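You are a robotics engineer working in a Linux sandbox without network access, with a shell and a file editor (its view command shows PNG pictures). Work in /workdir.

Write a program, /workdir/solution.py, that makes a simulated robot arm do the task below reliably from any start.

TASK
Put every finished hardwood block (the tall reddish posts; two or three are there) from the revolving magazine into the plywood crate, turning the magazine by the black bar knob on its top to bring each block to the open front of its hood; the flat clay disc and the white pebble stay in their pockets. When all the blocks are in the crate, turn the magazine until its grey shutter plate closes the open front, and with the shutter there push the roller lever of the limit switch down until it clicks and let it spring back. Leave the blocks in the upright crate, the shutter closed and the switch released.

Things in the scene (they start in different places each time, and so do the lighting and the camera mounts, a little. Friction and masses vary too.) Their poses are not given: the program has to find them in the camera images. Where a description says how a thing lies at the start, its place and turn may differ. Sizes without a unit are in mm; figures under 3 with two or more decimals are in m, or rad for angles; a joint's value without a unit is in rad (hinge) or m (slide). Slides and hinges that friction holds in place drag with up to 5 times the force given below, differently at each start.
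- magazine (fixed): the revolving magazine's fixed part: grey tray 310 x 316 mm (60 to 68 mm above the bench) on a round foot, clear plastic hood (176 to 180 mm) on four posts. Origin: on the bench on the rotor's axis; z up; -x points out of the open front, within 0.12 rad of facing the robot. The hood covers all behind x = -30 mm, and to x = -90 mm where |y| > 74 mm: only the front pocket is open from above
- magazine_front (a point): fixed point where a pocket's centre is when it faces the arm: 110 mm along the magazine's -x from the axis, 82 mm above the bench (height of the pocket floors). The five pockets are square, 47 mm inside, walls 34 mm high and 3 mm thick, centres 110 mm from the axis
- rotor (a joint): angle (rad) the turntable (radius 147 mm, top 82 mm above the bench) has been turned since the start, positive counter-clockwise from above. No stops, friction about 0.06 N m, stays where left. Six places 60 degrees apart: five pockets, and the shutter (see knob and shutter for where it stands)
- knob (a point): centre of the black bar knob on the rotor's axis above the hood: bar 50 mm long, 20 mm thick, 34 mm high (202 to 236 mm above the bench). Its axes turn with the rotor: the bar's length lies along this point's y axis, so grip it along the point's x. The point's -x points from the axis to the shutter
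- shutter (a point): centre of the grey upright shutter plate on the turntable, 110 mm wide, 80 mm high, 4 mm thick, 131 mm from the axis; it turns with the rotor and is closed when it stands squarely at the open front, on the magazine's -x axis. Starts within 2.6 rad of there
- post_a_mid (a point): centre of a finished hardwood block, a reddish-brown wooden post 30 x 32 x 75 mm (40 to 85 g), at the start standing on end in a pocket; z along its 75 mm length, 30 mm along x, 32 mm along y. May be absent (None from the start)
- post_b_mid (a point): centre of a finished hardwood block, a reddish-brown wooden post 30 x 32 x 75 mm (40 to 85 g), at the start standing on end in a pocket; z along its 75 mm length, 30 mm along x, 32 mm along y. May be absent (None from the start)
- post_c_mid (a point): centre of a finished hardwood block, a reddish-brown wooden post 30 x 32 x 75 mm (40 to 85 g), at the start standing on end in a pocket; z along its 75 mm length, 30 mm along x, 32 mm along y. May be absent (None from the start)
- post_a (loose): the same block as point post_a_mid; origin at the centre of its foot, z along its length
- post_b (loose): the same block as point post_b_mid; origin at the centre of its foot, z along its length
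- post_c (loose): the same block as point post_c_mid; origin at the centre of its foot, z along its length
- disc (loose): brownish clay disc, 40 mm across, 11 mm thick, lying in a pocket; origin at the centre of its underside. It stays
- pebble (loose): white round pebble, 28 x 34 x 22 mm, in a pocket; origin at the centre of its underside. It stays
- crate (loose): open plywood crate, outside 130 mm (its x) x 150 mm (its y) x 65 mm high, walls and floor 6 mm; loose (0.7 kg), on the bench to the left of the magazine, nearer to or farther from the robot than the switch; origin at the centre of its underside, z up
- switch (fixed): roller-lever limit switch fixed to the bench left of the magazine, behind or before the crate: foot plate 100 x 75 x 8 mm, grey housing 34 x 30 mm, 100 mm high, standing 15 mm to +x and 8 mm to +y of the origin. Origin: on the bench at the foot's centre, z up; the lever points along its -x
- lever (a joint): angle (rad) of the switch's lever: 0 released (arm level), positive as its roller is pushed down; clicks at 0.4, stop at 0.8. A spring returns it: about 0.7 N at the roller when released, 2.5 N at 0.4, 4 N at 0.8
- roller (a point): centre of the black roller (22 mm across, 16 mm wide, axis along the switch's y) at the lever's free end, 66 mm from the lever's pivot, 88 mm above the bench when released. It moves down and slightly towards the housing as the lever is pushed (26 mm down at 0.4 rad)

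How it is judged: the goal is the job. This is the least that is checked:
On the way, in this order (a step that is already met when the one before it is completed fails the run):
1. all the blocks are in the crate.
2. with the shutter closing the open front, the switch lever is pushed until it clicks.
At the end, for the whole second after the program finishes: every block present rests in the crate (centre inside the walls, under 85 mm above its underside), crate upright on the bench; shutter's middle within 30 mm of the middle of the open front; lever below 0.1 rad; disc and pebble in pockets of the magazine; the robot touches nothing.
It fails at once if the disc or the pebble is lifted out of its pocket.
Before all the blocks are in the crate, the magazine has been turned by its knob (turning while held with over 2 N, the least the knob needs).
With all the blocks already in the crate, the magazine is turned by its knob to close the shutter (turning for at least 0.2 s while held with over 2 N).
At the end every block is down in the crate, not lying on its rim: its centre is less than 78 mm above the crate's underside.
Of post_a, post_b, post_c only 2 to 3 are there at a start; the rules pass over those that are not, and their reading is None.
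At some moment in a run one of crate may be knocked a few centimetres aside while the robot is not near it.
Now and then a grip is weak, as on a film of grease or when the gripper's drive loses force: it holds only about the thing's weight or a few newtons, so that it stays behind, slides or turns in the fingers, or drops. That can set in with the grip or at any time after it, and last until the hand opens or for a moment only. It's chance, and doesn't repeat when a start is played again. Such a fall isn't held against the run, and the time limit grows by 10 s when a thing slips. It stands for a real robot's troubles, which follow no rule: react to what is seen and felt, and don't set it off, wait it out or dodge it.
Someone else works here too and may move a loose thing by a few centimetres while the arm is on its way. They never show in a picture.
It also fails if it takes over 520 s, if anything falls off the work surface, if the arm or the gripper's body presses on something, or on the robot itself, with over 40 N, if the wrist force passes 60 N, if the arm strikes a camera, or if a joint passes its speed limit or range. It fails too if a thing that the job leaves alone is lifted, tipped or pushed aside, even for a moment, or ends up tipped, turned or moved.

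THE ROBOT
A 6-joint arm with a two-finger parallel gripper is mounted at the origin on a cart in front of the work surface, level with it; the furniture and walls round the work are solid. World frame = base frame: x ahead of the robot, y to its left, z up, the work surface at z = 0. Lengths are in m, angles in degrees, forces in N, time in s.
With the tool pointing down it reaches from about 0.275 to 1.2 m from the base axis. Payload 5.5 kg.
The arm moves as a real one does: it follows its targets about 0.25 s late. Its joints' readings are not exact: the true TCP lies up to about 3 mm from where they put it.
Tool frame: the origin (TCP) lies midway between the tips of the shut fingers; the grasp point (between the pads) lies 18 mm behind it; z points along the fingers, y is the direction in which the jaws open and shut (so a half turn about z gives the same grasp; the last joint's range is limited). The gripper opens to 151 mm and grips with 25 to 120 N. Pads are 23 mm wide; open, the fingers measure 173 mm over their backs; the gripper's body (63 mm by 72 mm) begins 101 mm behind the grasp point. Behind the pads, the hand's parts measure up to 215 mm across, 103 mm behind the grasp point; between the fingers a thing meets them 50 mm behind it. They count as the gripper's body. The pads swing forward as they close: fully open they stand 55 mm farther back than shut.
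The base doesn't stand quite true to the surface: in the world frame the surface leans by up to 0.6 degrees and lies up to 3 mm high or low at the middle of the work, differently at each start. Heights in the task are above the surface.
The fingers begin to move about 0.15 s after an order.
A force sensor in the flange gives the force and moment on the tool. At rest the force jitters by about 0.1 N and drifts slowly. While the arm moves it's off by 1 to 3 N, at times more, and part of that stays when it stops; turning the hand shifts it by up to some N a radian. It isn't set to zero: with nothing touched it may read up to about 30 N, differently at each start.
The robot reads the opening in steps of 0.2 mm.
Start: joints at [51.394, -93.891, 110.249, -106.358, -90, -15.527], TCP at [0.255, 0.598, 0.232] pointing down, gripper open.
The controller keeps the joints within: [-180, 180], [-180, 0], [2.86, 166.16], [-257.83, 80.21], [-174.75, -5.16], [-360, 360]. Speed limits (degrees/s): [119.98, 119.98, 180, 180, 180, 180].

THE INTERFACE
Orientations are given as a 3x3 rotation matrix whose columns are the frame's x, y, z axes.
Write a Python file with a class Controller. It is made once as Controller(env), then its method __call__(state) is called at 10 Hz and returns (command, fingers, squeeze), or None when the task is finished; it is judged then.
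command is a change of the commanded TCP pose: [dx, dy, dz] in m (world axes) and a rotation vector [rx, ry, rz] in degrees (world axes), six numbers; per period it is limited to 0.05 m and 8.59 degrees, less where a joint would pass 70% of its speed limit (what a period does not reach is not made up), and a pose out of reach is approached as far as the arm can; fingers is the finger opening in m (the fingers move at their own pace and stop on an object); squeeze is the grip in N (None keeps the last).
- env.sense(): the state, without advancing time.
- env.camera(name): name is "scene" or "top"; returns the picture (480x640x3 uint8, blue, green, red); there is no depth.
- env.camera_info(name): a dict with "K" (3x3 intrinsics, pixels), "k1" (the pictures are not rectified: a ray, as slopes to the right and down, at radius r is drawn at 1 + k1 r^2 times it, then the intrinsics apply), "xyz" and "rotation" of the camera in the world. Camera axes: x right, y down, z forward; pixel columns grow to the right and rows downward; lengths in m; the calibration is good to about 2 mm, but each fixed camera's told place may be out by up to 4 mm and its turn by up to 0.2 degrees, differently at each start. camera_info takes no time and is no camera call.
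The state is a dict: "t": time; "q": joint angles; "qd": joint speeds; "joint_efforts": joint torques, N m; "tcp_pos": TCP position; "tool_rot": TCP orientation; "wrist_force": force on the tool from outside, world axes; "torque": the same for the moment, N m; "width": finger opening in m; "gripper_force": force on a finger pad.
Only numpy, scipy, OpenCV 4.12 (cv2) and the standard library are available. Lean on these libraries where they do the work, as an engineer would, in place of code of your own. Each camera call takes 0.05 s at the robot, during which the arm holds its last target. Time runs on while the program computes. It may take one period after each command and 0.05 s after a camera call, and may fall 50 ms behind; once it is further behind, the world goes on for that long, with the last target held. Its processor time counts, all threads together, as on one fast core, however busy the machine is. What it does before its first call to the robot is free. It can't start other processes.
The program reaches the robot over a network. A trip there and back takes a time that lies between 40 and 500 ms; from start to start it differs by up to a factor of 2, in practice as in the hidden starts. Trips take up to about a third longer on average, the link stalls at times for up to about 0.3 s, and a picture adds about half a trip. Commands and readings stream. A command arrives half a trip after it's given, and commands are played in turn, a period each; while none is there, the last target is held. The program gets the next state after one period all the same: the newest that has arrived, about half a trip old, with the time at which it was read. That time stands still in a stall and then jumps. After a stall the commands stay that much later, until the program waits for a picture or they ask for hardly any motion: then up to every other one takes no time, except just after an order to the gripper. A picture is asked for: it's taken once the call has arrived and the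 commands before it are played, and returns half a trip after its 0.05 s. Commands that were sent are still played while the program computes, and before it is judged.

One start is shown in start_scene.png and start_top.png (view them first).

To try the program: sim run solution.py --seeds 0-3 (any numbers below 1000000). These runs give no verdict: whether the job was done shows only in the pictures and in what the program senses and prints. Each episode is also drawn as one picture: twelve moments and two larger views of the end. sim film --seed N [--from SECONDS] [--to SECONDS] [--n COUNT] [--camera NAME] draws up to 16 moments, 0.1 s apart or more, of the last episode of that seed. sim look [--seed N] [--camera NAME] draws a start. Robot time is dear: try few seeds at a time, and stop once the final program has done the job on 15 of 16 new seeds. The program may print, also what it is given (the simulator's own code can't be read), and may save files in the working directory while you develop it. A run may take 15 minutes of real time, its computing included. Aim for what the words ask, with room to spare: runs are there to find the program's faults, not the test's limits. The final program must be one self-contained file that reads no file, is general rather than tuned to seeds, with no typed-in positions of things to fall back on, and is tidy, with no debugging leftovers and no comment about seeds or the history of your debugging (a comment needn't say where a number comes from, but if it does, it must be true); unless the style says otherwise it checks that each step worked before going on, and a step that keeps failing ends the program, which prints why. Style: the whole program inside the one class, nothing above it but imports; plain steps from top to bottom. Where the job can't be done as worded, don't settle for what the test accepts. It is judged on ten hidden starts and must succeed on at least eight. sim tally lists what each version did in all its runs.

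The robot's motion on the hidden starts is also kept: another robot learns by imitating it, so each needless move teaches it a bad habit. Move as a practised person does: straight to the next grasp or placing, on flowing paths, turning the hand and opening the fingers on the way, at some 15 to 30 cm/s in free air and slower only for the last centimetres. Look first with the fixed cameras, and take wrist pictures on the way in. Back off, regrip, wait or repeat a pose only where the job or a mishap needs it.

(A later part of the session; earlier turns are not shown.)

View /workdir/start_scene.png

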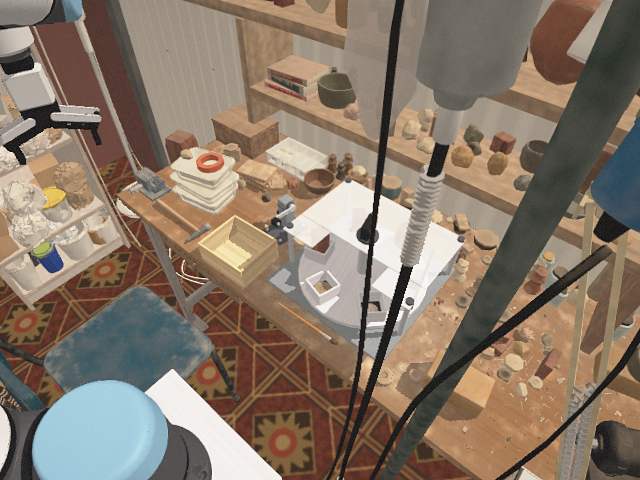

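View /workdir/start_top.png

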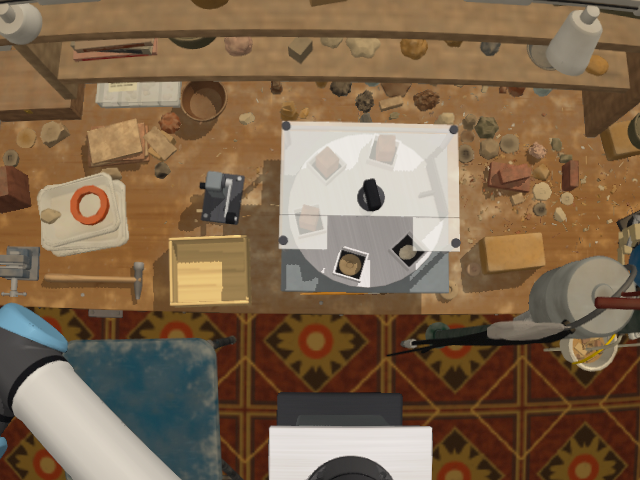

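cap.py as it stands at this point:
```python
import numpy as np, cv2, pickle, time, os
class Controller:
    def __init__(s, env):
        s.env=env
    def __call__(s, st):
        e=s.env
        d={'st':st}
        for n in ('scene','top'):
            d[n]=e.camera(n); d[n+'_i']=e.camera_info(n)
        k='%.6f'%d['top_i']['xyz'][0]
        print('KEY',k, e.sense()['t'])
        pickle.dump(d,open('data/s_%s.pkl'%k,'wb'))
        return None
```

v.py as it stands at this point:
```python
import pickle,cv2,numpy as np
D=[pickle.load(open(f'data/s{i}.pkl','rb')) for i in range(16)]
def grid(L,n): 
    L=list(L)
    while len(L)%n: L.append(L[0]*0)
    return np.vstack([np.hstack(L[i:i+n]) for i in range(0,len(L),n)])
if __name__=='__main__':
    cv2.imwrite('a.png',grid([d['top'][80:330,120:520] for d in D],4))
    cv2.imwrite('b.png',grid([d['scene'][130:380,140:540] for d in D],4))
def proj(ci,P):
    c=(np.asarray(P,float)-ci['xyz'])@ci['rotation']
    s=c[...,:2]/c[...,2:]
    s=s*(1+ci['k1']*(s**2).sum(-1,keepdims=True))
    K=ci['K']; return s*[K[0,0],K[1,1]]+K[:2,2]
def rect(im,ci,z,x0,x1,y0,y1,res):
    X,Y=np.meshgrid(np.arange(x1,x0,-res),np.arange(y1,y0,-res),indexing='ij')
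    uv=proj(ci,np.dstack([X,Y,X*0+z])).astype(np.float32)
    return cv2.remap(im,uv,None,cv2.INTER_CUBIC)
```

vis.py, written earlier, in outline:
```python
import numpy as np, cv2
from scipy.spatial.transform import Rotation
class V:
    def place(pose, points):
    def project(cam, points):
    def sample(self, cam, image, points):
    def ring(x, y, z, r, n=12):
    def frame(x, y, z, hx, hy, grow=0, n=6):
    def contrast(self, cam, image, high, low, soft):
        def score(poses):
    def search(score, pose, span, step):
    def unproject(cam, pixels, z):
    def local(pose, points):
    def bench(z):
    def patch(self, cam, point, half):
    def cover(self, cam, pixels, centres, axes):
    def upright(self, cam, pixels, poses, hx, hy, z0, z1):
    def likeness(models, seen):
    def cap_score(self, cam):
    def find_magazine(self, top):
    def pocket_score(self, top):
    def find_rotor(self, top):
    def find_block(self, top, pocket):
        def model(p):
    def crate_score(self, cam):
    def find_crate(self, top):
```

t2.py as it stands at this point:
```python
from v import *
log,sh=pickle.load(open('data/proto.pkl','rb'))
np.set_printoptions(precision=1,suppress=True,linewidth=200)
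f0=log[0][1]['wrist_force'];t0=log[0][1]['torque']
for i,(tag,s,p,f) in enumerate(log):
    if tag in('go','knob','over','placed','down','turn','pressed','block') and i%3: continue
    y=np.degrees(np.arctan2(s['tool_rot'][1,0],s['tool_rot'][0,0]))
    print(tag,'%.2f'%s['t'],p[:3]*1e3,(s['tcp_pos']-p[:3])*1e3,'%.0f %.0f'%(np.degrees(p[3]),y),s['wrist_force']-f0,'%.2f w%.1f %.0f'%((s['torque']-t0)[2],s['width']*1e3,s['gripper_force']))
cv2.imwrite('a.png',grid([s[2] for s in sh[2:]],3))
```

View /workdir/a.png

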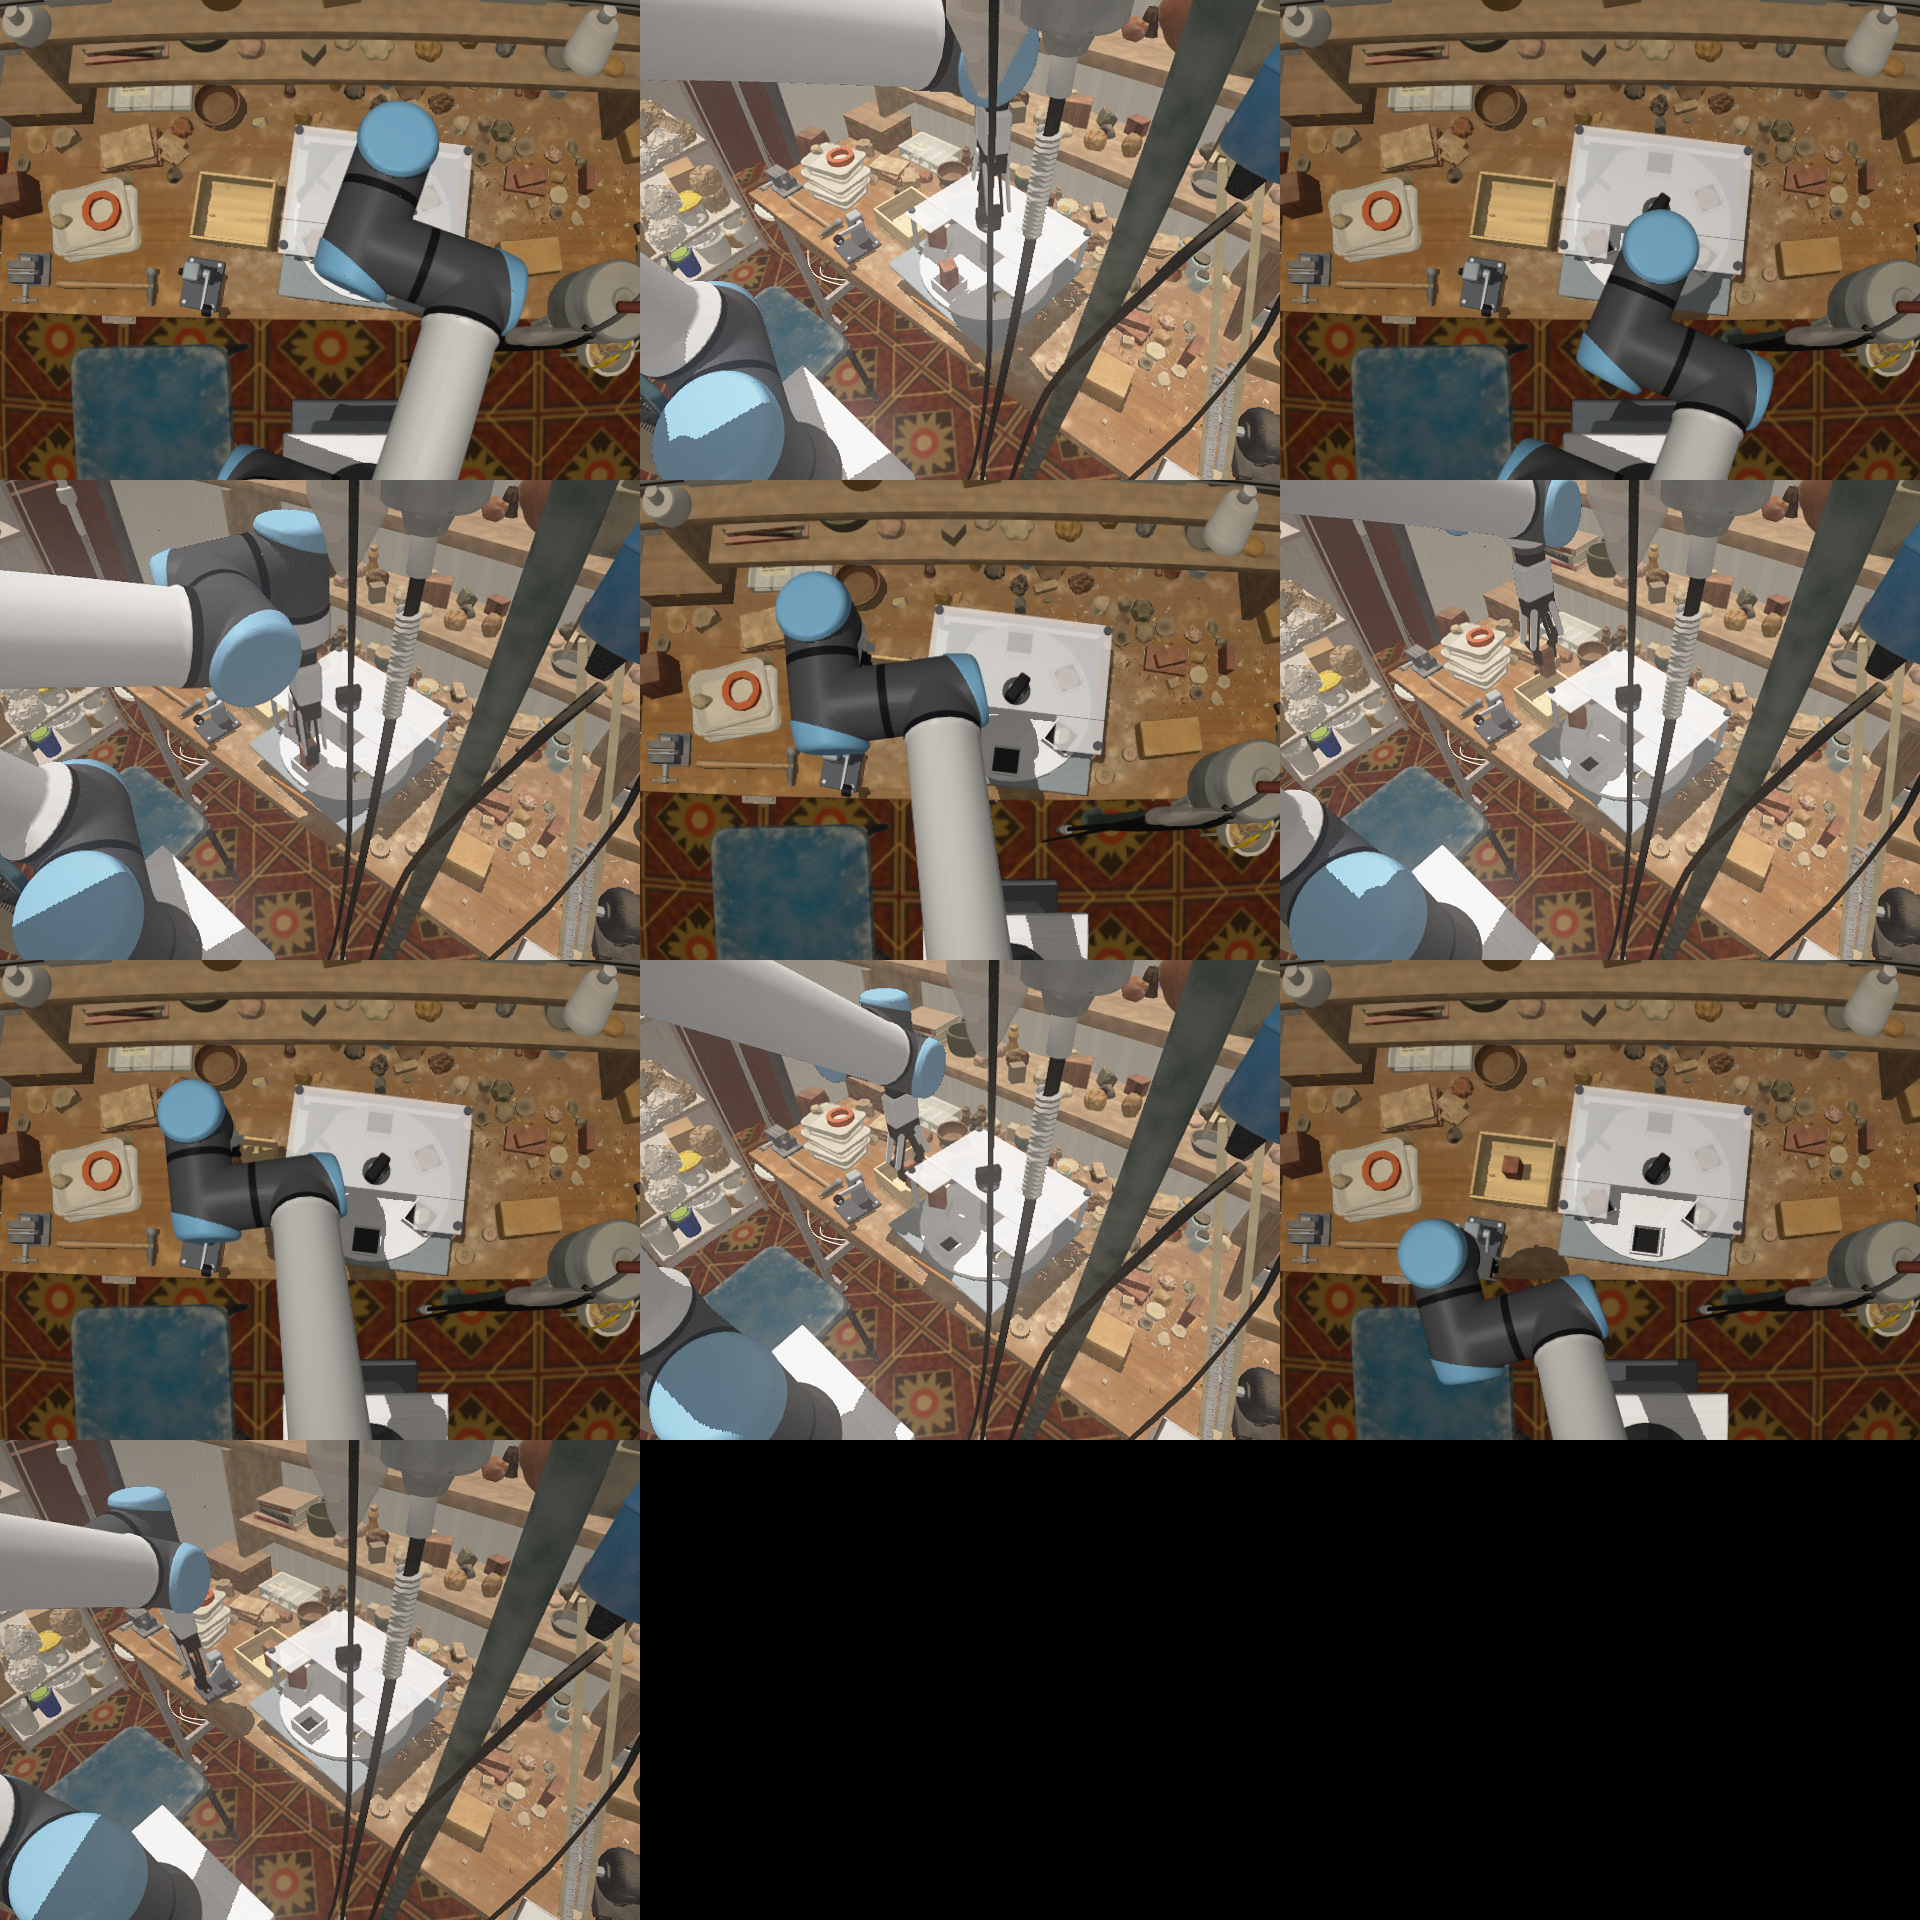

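```bash
cd /workdir; sim run cap.py --seeds 16-39 > o.txt; awk '/^seed/{s=$2; sub(":","",s)} /KEY/{print "mv data/s_"$2".pkl data/s"s".pkl"}' o.txt | sh; sed -i 's/range(16)/range(40)/' v.py
cat > t3.py <<'E'
from v import *
from vis import V
import io,contextlib
s=V(); np.set_printoptions(precision=1,suppress=True,linewidth=200)
L=[]
for i,d in enumerate(D):
    c=dict(d['top_i'],image=d['top'].astype(np.float32))
    s.magazine,v=s.find_magazine(c)
    w=np.median(s.sample(c,c['image'],s.place(s.magazine,s.ring(.04,0,.18,.06,40))[None])[0],0)
    tt=np.median(s.sample(c,c['image'],s.place(s.magazine,s.frame(-.06,0,.082,.012,.035))[None])[0],0)
    raw=c['image'].copy()
    c['image']*=200/w; 
    o=io.StringIO()
    with contextlib.redirect_stdout(o): r=s.find_rotor(c)
    print(i,'%.2f'%v,w,tt,o.getvalue().split(']')[-1],'cr %.2f sw %.2f'%(s.find_crate(c)[1],s.find_switch(c)[1]),end=' ')
    row=[]
    for k in range(0,6):
        pk=r+[0,0,k*np.pi/3]; res=[]
        for ww in (w,tt*w.mean()/tt.mean()):
            c['red']=(raw*200/ww).astype(np.float32)@np.float32([.8,-1.8,1]); p,f,a=s.find_block(c,pk); res+=[f*100,a]
        if k: print('(%.0f %.0f|%.0f %.0f)'%tuple(res),end='')
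        u,v=s.project(c,s.place(pk,[-.11,0,.12]))[0].astype(int)
        im=cv2.resize(d['top'][v-22:v+22,u-22:u+22],None,fx=2,fy=2); im=cv2.normalize(im,None,0,255,cv2.NORM_MINMAX)
        cv2.putText(im,'%.0f'%res[1] if k else 's%d'%i,(0,12),0,.45,(255,0,0)); row.append(im)
    L.append(np.hstack(row)); print()
cv2.imwrite('a.png',grid(L,3))
log,sh=pickle.load(open('data/proto.pkl','rb'))
cv2.imwrite('b.png',np.hstack([cv2.resize(x,None,fx=4,fy=4,interpolation=cv2.INTER_CUBIC) for x in (sh[7][2][70:250,200:330],sh[5][2][150:330,240:370],sh[0+1][2][0:180,0:130])]))
E
python3 t3.py
```

View /workdir/a.png

View /workdir/b.png

```text
0 0.53 [189.8 193.6 198. ] [216.9 222.6 225.8]  0.77 0.68 da -1.0  cr 0.58 sw 0.64 (64 15|62 14)(71 16|69 15)(-12 1|-14 1)(29 4|27 3)(47 3|2 0)
1 0.50 [180.1 196.5 200. ] [180.  200.1 199.9]  0.78 0.66 da 1.3  cr 0.67 sw 0.71 (93 22|92 21)(48 12|47 12)(-9 0|-6 -0)(84 23|83 22)(13 5|13 4)
2 0.56 [199.7 208.  207. ] [199.  204.9 206.3]  0.86 0.67 da 0.0  cr 0.72 sw 0.68 (-22 -1|-19 -1)(-25 -1|-14 -0)(75 15|82 17)(85 20|87 20)(6 1|27 3)
3 0.56 [183.5 182.6 184.2] [219.8 221.  220.9]  0.75 0.69 da 0.9  cr 0.54 sw 0.68 (92 22|90 21)(-11 0|-33 -1)(26 6|22 5)(76 20|75 19)(81 22|80 22)
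4 0.48 [185.2 182.  179.9] [216.  210.8 204.8]  0.91 0.77 da 0.0  cr 0.70 sw 0.69 (94 23|94 22)(-19 0|-31 -1)(4 2|-2 1)(85 21|84 20)(-19 -1|-22 -1)
5 0.49 [192.8 186.5 182. ] [219.7 210.1 204. ]  0.87 0.70 da 0.9  cr 0.72 sw 0.67 (27 4|29 4)(17 0|32 1)(88 20|89 20)(86 21|86 22)(91 22|91 22)
6 0.45 [170.9 168.  167.8] [190.9 187.  186.4]  0.88 0.74 da 1.0  cr 0.53 sw 0.68 (-16 -1|-15 -0)(91 23|91 23)(15 1|15 1)(93 22|93 22)(2 3|2 3)
7 0.51 [159.  157.  155.3] [200.2 198.  195.8]  0.87 0.72 da 1.0  cr 0.61 sw 0.69 (8 5|7 4)(88 20|88 20)(82 20|82 20)(-17 -1|-17 -1)(94 22|94 21)
8 0.55 [196.1 189.6 183. ] [227.5 219.  210.2]  0.85 0.76 da -0.9  cr 0.69 sw 0.61 (6 -0|6 -0)(86 22|86 22)(40 9|39 9)(72 13|72 13)(86 24|86 24)
9 0.53 [188.7 188.5 188. ] [221.1 219.9 217.9]  0.86 0.69 da -1.0  cr 0.64 sw 0.69 (-1 2|-5 2)(90 22|90 22)(94 21|93 21)(-35 -1|-38 -1)(-2 1|-3 0)
10 0.43 [181.1 186.8 191. ] [226.3 229.1 232.6]  0.87 0.71 da 0.7  cr 0.76 sw 0.62 (-31 -1|-30 -1)(84 23|84 23)(80 22|81 22)(-31 -1|-15 -0)(90 19|91 20)
11 0.55 [197.6 198.8 200.4] [116.3 119.3 120.4]  0.82 0.73 da -0.6  cr 0.66 sw 0.64 (91 21|90 20)(9 1|-4 0)(50 11|47 10)(26 5|15 3)(90 22|89 20)
12 0.51 [201.9 200.4 198.3] [222.  221.  219.9]  0.92 0.76 da 0.3  cr 0.59 sw 0.68 (95 23|95 23)(-37 -2|-32 -2)(90 21|90 21)(-4 2|-1 2)(-10 0|-8 1)
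13 0.45 [190.  189.8 185.2] [229.7 232.8 227.5]  0.81 0.63 da -0.7  cr 0.58 sw 0.67 (27 6|22 5)(82 24|82 23)(90 22|90 22)(94 21|92 20)(36 8|31 6)
14 0.50 [187.1 191.6 194. ] [207.7 209.6 209.6]  0.83 0.69 da 0.1  cr 0.77 sw 0.66 (5 2|5 2)(85 21|86 21)(-3 1|-4 1)(91 22|91 22)(-20 -1|-16 -1)
15 0.46 [191.5 190.9 190.2] [213.  210.5 207.6]  0.84 0.72 da -0.3  cr 0.69 sw 0.59 (90 20|90 20)(-14 0|-15 0)(81 18|80 18)(-31 -3|-32 -3)(-15 -2|-15 -2)
16 0.50 [186.  184.  180.5] [224.9 222.1 218.7]  0.87 0.70 da 0.0  cr 0.65 sw 0.61 (90 21|90 21)(11 3|17 4)(83 19|83 19)(-31 -1|-25 -1)(-11 -1|-7 -0)
17 0.45 [162.  172.3 167.7] [180.5 196.4 195. ]  0.82 0.71 da -1.1  cr 0.63 sw 0.63 (3 2|1 2)(27 5|30 6)(6 3|3 3)(78 21|77 20)(91 22|91 22)
18 0.56 [174.9 182.2 188. ] [200.4 207.6 209.6]  0.79 0.74 da 0.7  cr 0.64 sw 0.67 (73 19|72 18)(78 22|77 22)(18 9|18 9)(22 9|15 8)(-4 0|-18 -1)
19 0.50 [189.  189.6 186. ] [219.3 218.4 214. ]  0.77 0.69 da 0.3  cr 0.62 sw 0.62 (-11 -0|-9 -0)(10 4|12 5)(82 16|83 16)(77 18|78 18)(30 4|31 4)
20 0.40 [157.  164.9 163. ] [103.5 109.5 109.6]  0.86 0.66 da -2.4  cr 0.53 sw 0.66 (72 24|72 24)(26 7|27 7)(8 1|9 2)(91 19|91 19)(79 21|80 21)
21 0.45 [183.3 180.2 179.8] [207.1 209.  213.9]  0.86 0.73 da 1.4  cr 0.75 sw 0.66 (-12 -1|-18 -1)(-23 -1|-19 -1)(17 3|23 4)(89 21|89 21)(89 21|89 21)
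22 0.54 [190.7 184.9 182. ] [221.5 215.  212. ]  0.86 0.71 da -0.4  cr 0.76 sw 0.68 (62 10|62 10)(90 23|90 23)(84 22|84 22)(-0 -0|1 -0)(89 24|89 24)
23 0.52 [172.  182.  184.4] [122.1 128.  134.2]  0.84 0.73 da 0.6  cr 0.67 sw 0.69 (-43 -4|-30 -2)(-25 -3|-1 0)(8 3|15 5)(70 18|76 19)(39 10|54 13)
24 0.48 [169.9 165.8 165. ] [193.1 189.2 188.2]  0.85 0.72 da -0.6  cr 0.65 sw 0.66 (-14 0|-15 -0)(91 20|91 20)(82 16|81 16)(-15 0|-16 0)(81 18|80 17)
25 0.57 [200.  212.9 210.6] [116.8 121.  121.9]  0.85 0.68 da -1.4  cr 0.64 sw 0.63 (7 6|27 10)(29 11|46 15)(-21 -2|-22 -2)(86 16|90 17)(-25 -1|-2 0)
26 0.45 [193.7 191.2 189. ] [222. 219. 218.]  0.87 0.78 da 0.9  cr 0.71 sw 0.67 (-11 -1|-6 -0)(13 0|39 2)(91 21|91 21)(91 21|91 22)(10 3|10 3)
27 0.48 [176.4 176.1 174.1] [198.2 198.2 201.7]  0.87 0.79 da -0.1  cr 0.70 sw 0.68 (90 19|94 21)(89 19|93 20)(-5 -0|-2 0)(-22 -3|-15 -2)(77 21|79 21)
28 0.52 [198.4 197.  197.5] [225. 224. 225.]  0.80 0.65 da 0.6  cr 0.74 sw 0.67 (4 4|3 4)(89 21|89 21)(92 19|92 19)(-25 -2|-25 -2)(87 21|87 21)
29 0.54 [177.5 188.8 187.9] [203.1 209.9 220.2]  0.86 0.76 da -0.4  cr 0.70 sw 0.68 (-33 -3|-13 -1)(76 15|85 20)(-11 -1|4 2)(78 18|84 22)(-29 -4|-20 -3)
30 0.50 [187.  182.6 180.6] [197.9 194.1 193.6]  0.83 0.75 da 1.6  cr 0.52 sw 0.65 (10 1|8 1)(-27 -1|-24 -1)(85 21|86 21)(74 19|75 19)(20 4|24 5)
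31 0.39 [202.2 197.3 189.7] [235.  231.  224.2]  0.80 0.72 da -0.7  cr 0.68 sw 0.67 (87 19|88 19)(92 19|92 19)(79 16|79 16)(-11 1|-10 1)(-10 1|-10 1)
32 0.47 [167.  162.8 161. ] [188.6 185.5 182. ]  0.88 0.79 da -0.3  cr 0.67 sw 0.68 (-19 -1|-21 -2)(62 11|55 9)(63 10|56 9)(59 11|50 9)(-12 -0|-22 -2)
33 0.47 [186. 183. 183.] [197.8 185.  187.2]  0.85 0.75 da -0.6  cr 0.69 sw 0.68 (-9 -1|10 4)(-22 -2|-1 2)(70 12|85 18)(70 12|83 18)(77 14|90 19)
34 0.44 [185.1 182.8 179.3] [222. 218. 213.]  0.83 0.72 da 0.7  cr 0.73 sw 0.63 (94 21|94 21)(53 7|53 7)(49 8|49 9)(91 23|91 24)(44 7|45 7)
35 0.49 [172.9 180.3 175. ] [212.7 214.1 210. ]  0.84 0.67 da -0.1  cr 0.69 sw 0.59 (70 14|80 17)(8 4|20 7)(-23 -3|-3 -0)(-29 -3|-9 0)(70 15|77 18)
36 0.48 [181.7 178.2 174.6] [211.2 209.  202.8]  0.80 0.70 da 0.4  cr 0.59 sw 0.64 (93 23|92 22)(89 23|89 22)(90 23|89 22)(15 5|10 3)(20 4|15 3)
37 0.54 [176.  176.9 174.2] [198.  198.3 196. ]  0.88 0.72 da 0.4  cr 0.66 sw 0.65 (20 3|28 4)(-29 -1|-21 -0)(7 0|10 1)(87 23|87 24)(92 22|92 22)
38 0.46 [168.6 165.8 163.1] [190.  189.4 186. ]  0.79 0.69 da 0.9  cr 0.59 sw 0.65 (86 21|85 20)(17 7|12 6)(91 21|89 20)(88 22|87 21)(24 4|18 3)
39 0.57 [211.3 208.9 207.5] [229.2 223.  220.1]  0.92 0.79 da 0.1  cr 0.65 sw 0.64 (93 21|93 22)(91 21|91 21)(-27 -1|-26 -1)(-41 -5|-40 -5)(-34 -3|-33 -3)
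```

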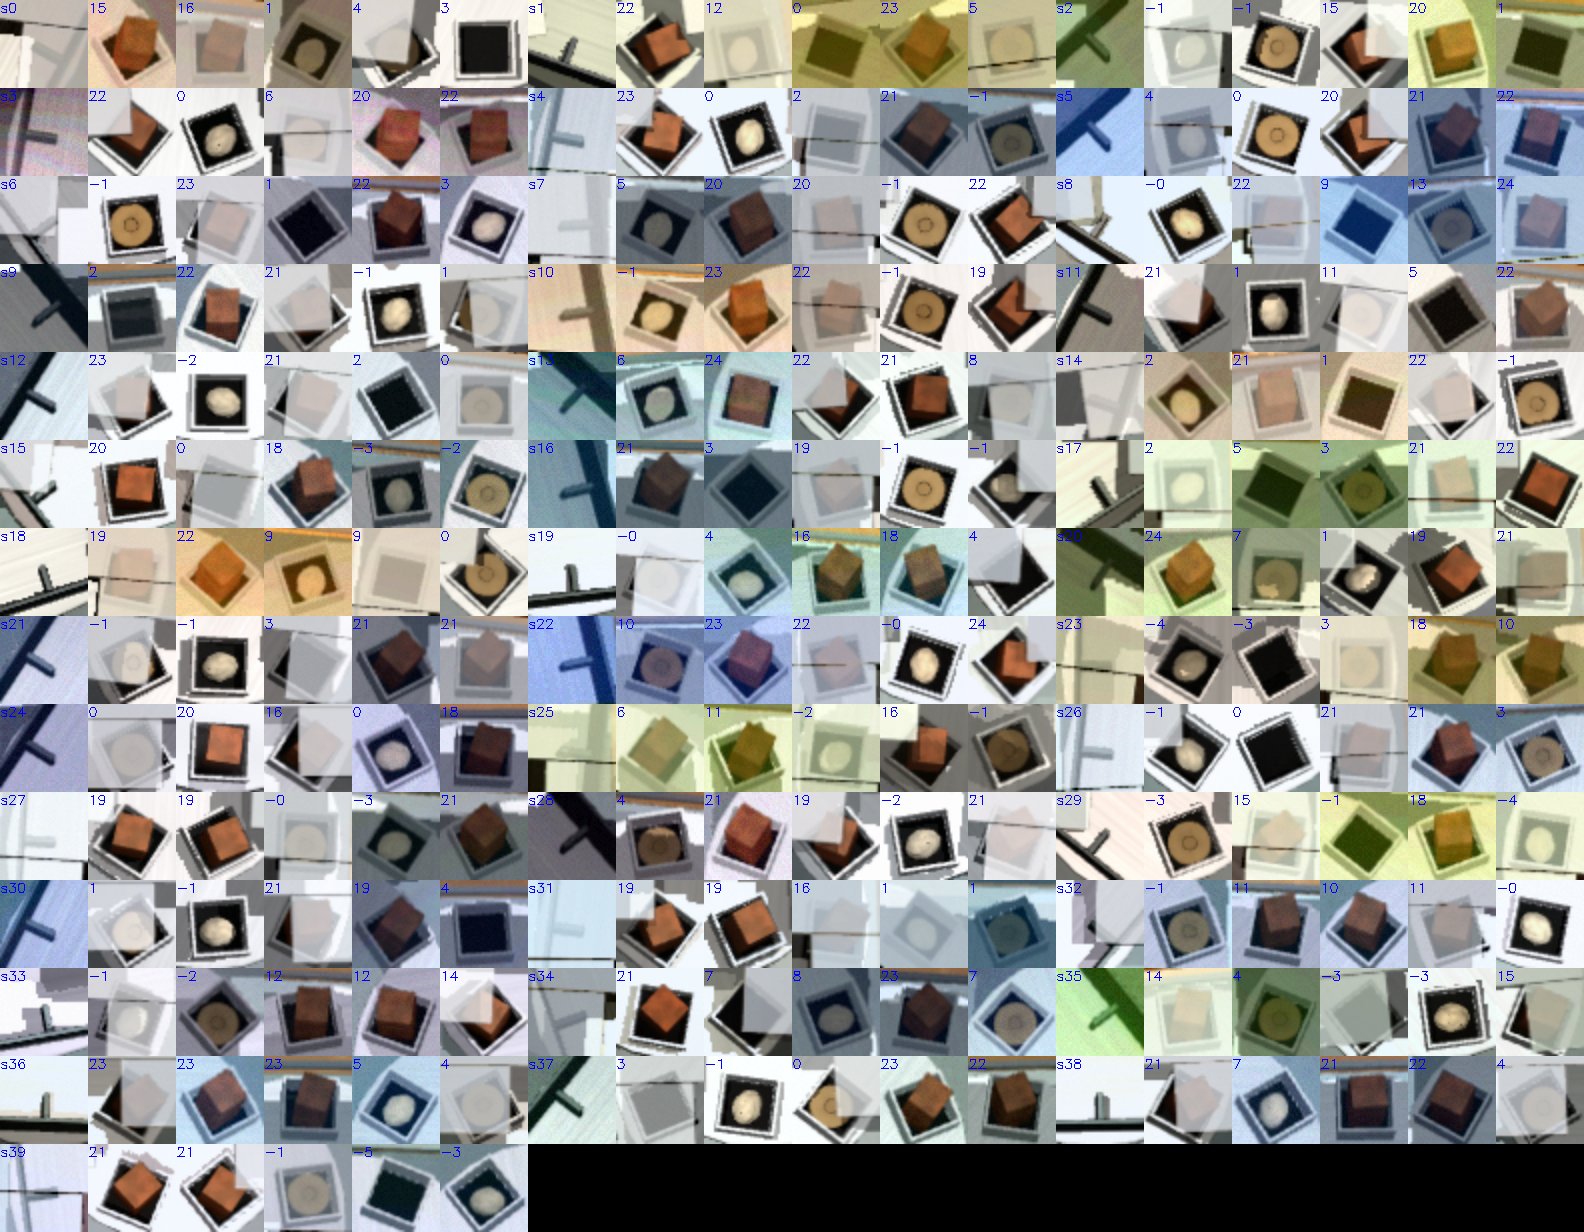

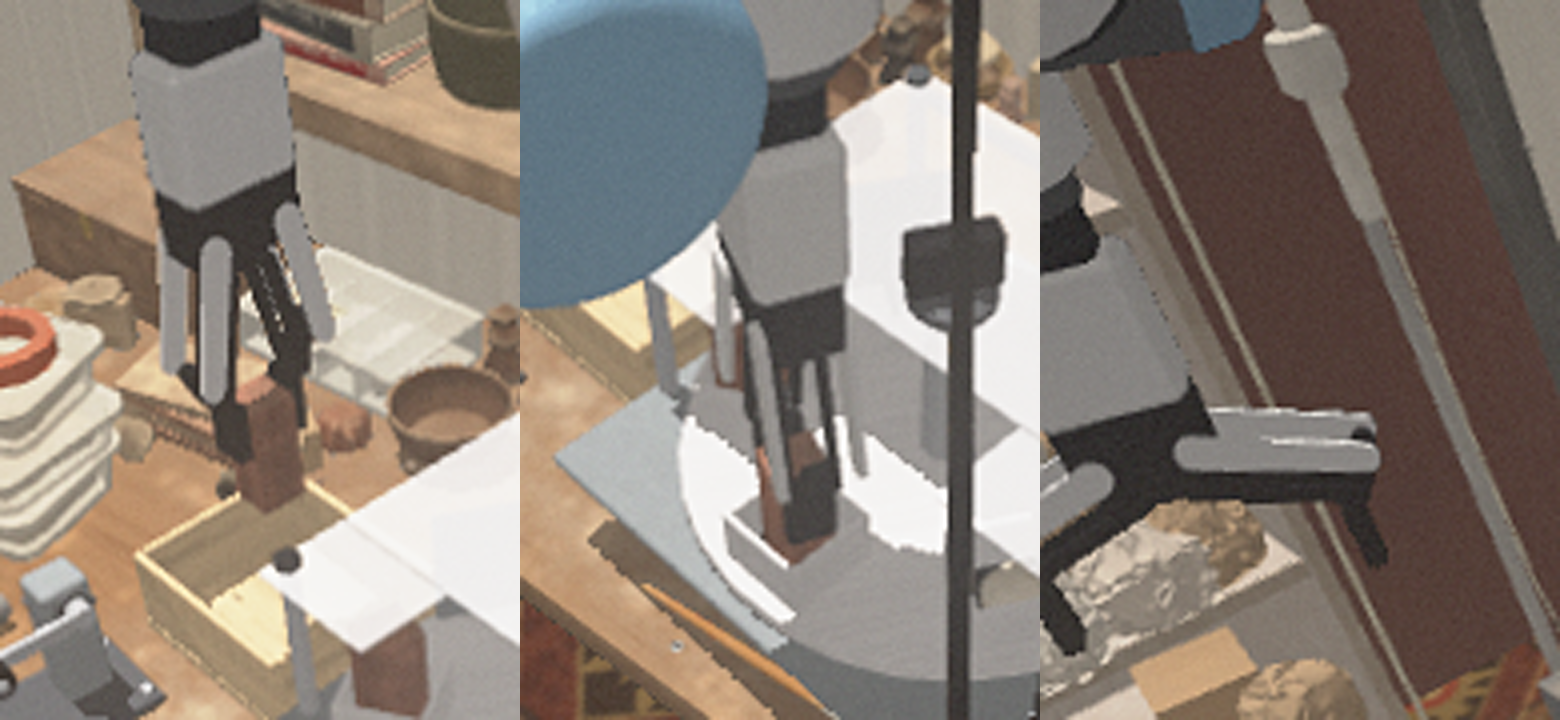

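```bash
cd /workdir; cat > t3.py <<'E'
from v import *
from vis import V
import io,contextlib
class W(V):
    def unveil(self, top, rotor):
        px = self.patch(top, np.r_[self.magazine[:2], .15], 115)
        x, y = self.local(self.magazine, self.unproject(top, px, .178)).T
        depth = np.minimum.reduce([np.maximum(x + .03, np.minimum(x + .09, np.abs(y) - .074)), .138 - x, .158 - np.abs(y)])
        edge = (np.abs(depth) < .003) | ((depth > 0) & (np.abs(x + .03) < .003))
        under = (depth > 0) & ~edge
        colour = top["image"][px[:, 1], px[:, 0]]
        at_rim = self.unproject(top, px, .116)
        veils, weights = [], []
        for k in range(1, 6):
            off = np.abs(self.local(rotor + [0, 0, k * np.pi / 3], at_rim) - [-.11, 0]).max(1)
            inside = colour[under & (off < .0235)]
            if len(inside) > 450:
                veils.append(inside[np.argsort(inside.sum(1))[10:60]].mean(0))
                weights.append((off[under] + .01) ** -4)
        weights = np.array(weights) / np.sum(weights, 0)
        colour[under] = 5 * (colour[under] - weights.T @ np.array(veils))
        red = top["image"] @ np.float32([.4, -1.6, 1])
        red[px[:, 1], px[:, 0]] = np.where(edge, np.nan, colour @ np.float32([.4, -1.6, 1]))
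        un=top['image'].copy(); un[px[:,1],px[:,0]]=colour; top['un']=un
        return red
    def find_block(self, top, pocket):
        centre = self.place(pocket, [-.11, 0, .135])[0]
        px = self.patch(top, centre, 20)
        x, y = self.local(self.magazine, self.unproject(top, px, .068)).T
        red = top["red"][px[:, 1], px[:, 0]]
        keep = (x < .135) & (np.abs(y) < .155) & np.isfinite(red)
        px, red = px[keep], np.clip(red[keep]/12,0,1)
        off = np.abs(self.local(pocket, self.unproject(top, px, .116)) - [-.11, 0]).max(1)
        def model(p):
            return np.maximum(self.upright(top, px, p, .0155, .0155, .116, .157), self.upright(top, px, p, .0155, .0155, .082, .157) * (off < .0235))
        pose, fit = self.search(lambda p: self.likeness(model(p), red), np.r_[centre[:2], pocket[2]], (.004, .004, np.pi / 4), (.002, .002, np.pi / 16))
        m = model(pose[None])[0]
        return pose, fit, red @ m / m.sum()
s=W(); np.set_printoptions(precision=2,suppress=True,linewidth=200)
L=[];L2=[];A=[]
for i,d in enumerate(D):
    c=dict(d['top_i'],image=d['top'].astype(np.float32))
    s.magazine,v=s.find_magazine(c)
    o=io.StringIO()
    with contextlib.redirect_stdout(o): r=s.find_rotor(c)
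    r[:2]=s.magazine[:2]
    c['red']=s.unveil(c,r)
    for k in range(1,6):
        pk=r+[0,0,k*np.pi/3]
        p,f,a=s.find_block(c,pk); A.append((a,f,i,k,*(s.local(pk,p)+[.11,0])*1e3))
        u,v=s.project(c,s.place(pk,[-.11,0,.13]))[0].astype(int)
        im=cv2.resize(np.clip(c['un'][v-20:v+20,u-20:u+20],0,255).astype(np.uint8),None,fx=3,fy=3,interpolation=cv2.INTER_CUBIC)
        for q in s.project(c,s.place(p,[[x,y,.157] for x in(-.0155,.0155) for y in (-.0155,.0155)])): cv2.circle(im,tuple(np.round((q-[u-20,v-20])*3+1).astype(int)),1,(0,255,0),-1)
        cv2.putText(im,'%d %.2f'%(i,a),(0,12),0,.45,(255,0,0))
        if a>.25: L.append(im)
    if i in (0,8,13,20,23,25,32,33,18): L2.append(np.clip(np.nan_to_num(c['red'][80:330,120:520])*5+100,0,255).astype(np.uint8))
A=np.array(sorted(A)); print(A[:,0]); print(A[(A[:,0]>.15)&(A[:,0]<.8)]); print(np.abs(A[A[:,0]>.5,4:]).max(0))
cv2.imwrite('a.png',grid(L,13));cv2.imwrite('b.png',grid(L2,3))
E
python3 t3.py
```

View /workdir/a.png

View /workdir/b.png

```text
[0.   0.   0.   0.   0.   0.   0.   0.   0.   0.   0.   0.   0.   0.   0.   0.   0.   0.   0.   0.   0.   0.   0.   0.   0.   0.   0.   0.   0.01 0.01 0.01 0.01 0.01 0.01 0.01 0.02 0.02 0.02 0.02
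 0.02 0.02 0.02 0.03 0.03 0.03 0.03 0.03 0.03 0.03 0.04 0.04 0.04 0.04 0.04 0.04 0.04 0.04 0.04 0.04 0.04 0.05 0.05 0.05 0.06 0.06 0.06 0.06 0.06 0.06 0.06 0.06 0.06 0.07 0.07 0.07 0.07 0.08 0.08
 0.08 0.08 0.08 0.09 0.09 0.09 0.09 0.1  0.11 0.11 0.11 0.12 0.13 0.13 0.14 0.14 0.15 0.17 0.18 0.23 0.24 0.27 0.34 0.34 0.35 0.39 0.5  0.54 0.56 0.58 0.66 0.67 0.71 0.72 0.72 0.72 0.73 0.75 0.75
 0.76 0.76 0.79 0.81 0.82 0.82 0.82 0.83 0.83 0.83 0.84 0.84 0.84 0.85 0.85 0.86 0.86 0.87 0.87 0.88 0.88 0.88 0.88 0.88 0.88 0.88 0.89 0.89 0.89 0.89 0.89 0.9  0.9  0.9  0.9  0.9  0.9  0.9  0.9
 0.9  0.9  0.91 0.91 0.91 0.91 0.91 0.91 0.92 0.92 0.92 0.92 0.92 0.92 0.93 0.93 0.93 0.93 0.93 0.93 0.93 0.93 0.93 0.94 0.94 0.94 0.94 0.94 0.94 0.94 0.94 0.94 0.94 0.95 0.95 0.95 0.95 0.96 0.96
 0.96 0.96 0.96 0.96 0.97]
[[ 0.15  0.44  3.    3.    6.34  2.9 ]
 [ 0.17  0.65 30.    5.   -3.69  0.84]
 [ 0.18  0.48 29.    3.    4.15  3.62]
 [ 0.23  0.64 21.    3.    0.24  6.86]
 [ 0.24  0.66  8.    3.    8.31  1.12]
 [ 0.27  0.62  2.    5.    5.77  0.02]
 [ 0.34  0.66 19.    5.   -2.29  9.66]
 [ 0.34  0.67 20.    4.    1.93 -5.88]
 [ 0.35  0.63 20.    2.   -0.62 -7.58]
 [ 0.39  0.61 18.    4.    2.64 -7.09]
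 [ 0.5   0.71 14.    3.    3.55 -6.68]
 [ 0.54  0.79 13.    3.   -0.48  3.01]
 [ 0.56  0.8  13.    4.    1.4  -3.26]
 [ 0.58  0.8  20.    5.   -0.67  1.95]
 [ 0.66  0.85 25.    4.    2.4   0.53]
 [ 0.67  0.83 31.    3.   -3.69 -0.69]
 [ 0.71  0.88  2.    3.   -1.54  2.4 ]
 [ 0.72  0.85 24.    2.    3.62 -2.05]
 [ 0.72  0.85 15.    1.    1.41  1.07]
 [ 0.72  0.84 17.    5.   -0.02 -2.02]
 [ 0.73  0.9   2.    4.    1.19  0.77]
 [ 0.75  0.88 34.    1.    5.26 -0.64]
 [ 0.75  0.9  30.    4.    0.33 -0.84]
 [ 0.76  0.91  0.    1.    0.43 -0.26]
 [ 0.76  0.92  8.    2.    0.3   2.78]
 [ 0.79  0.93 38.    4.   -0.74  1.87]]
[5.26 4.24]
```

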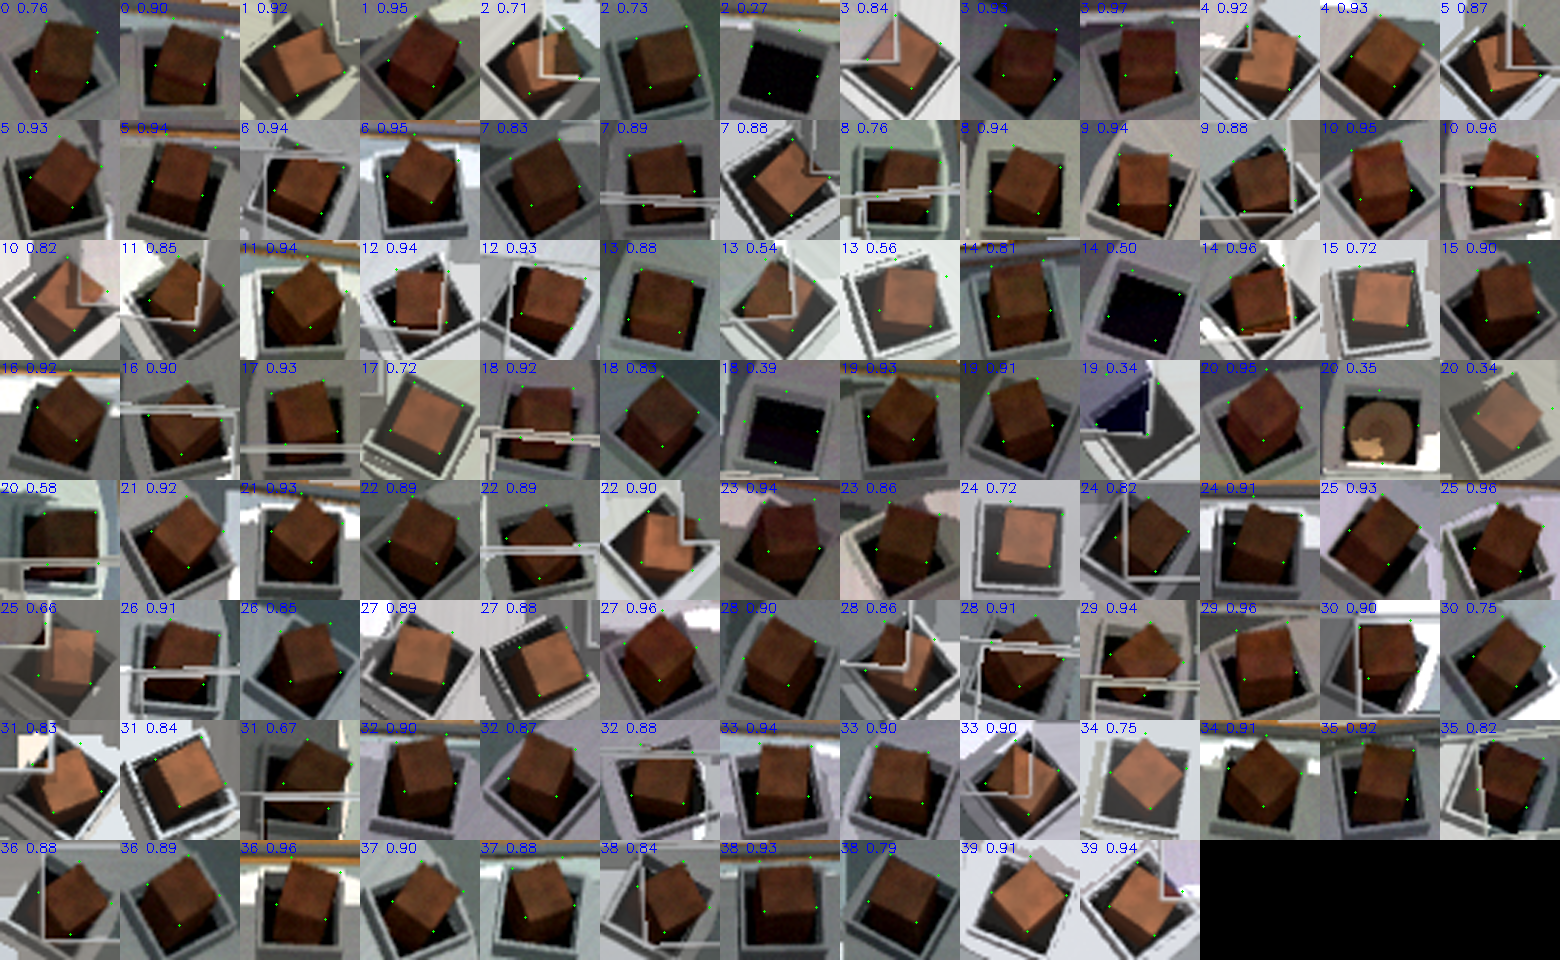

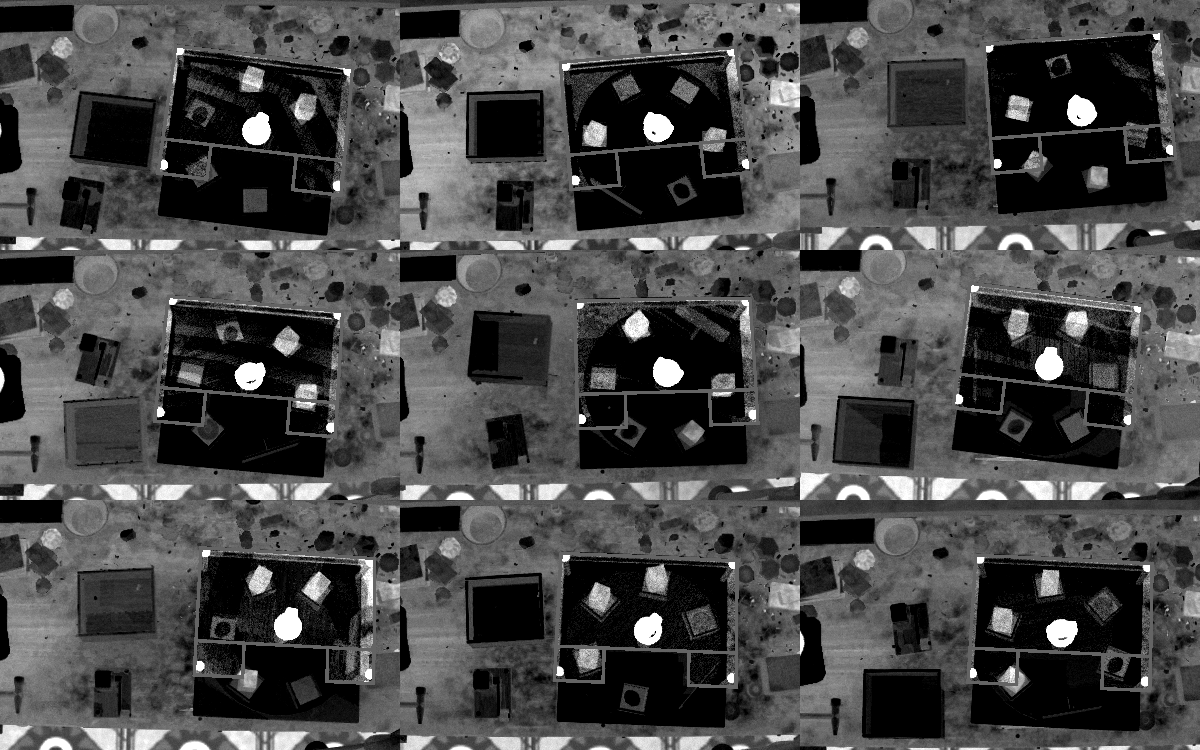

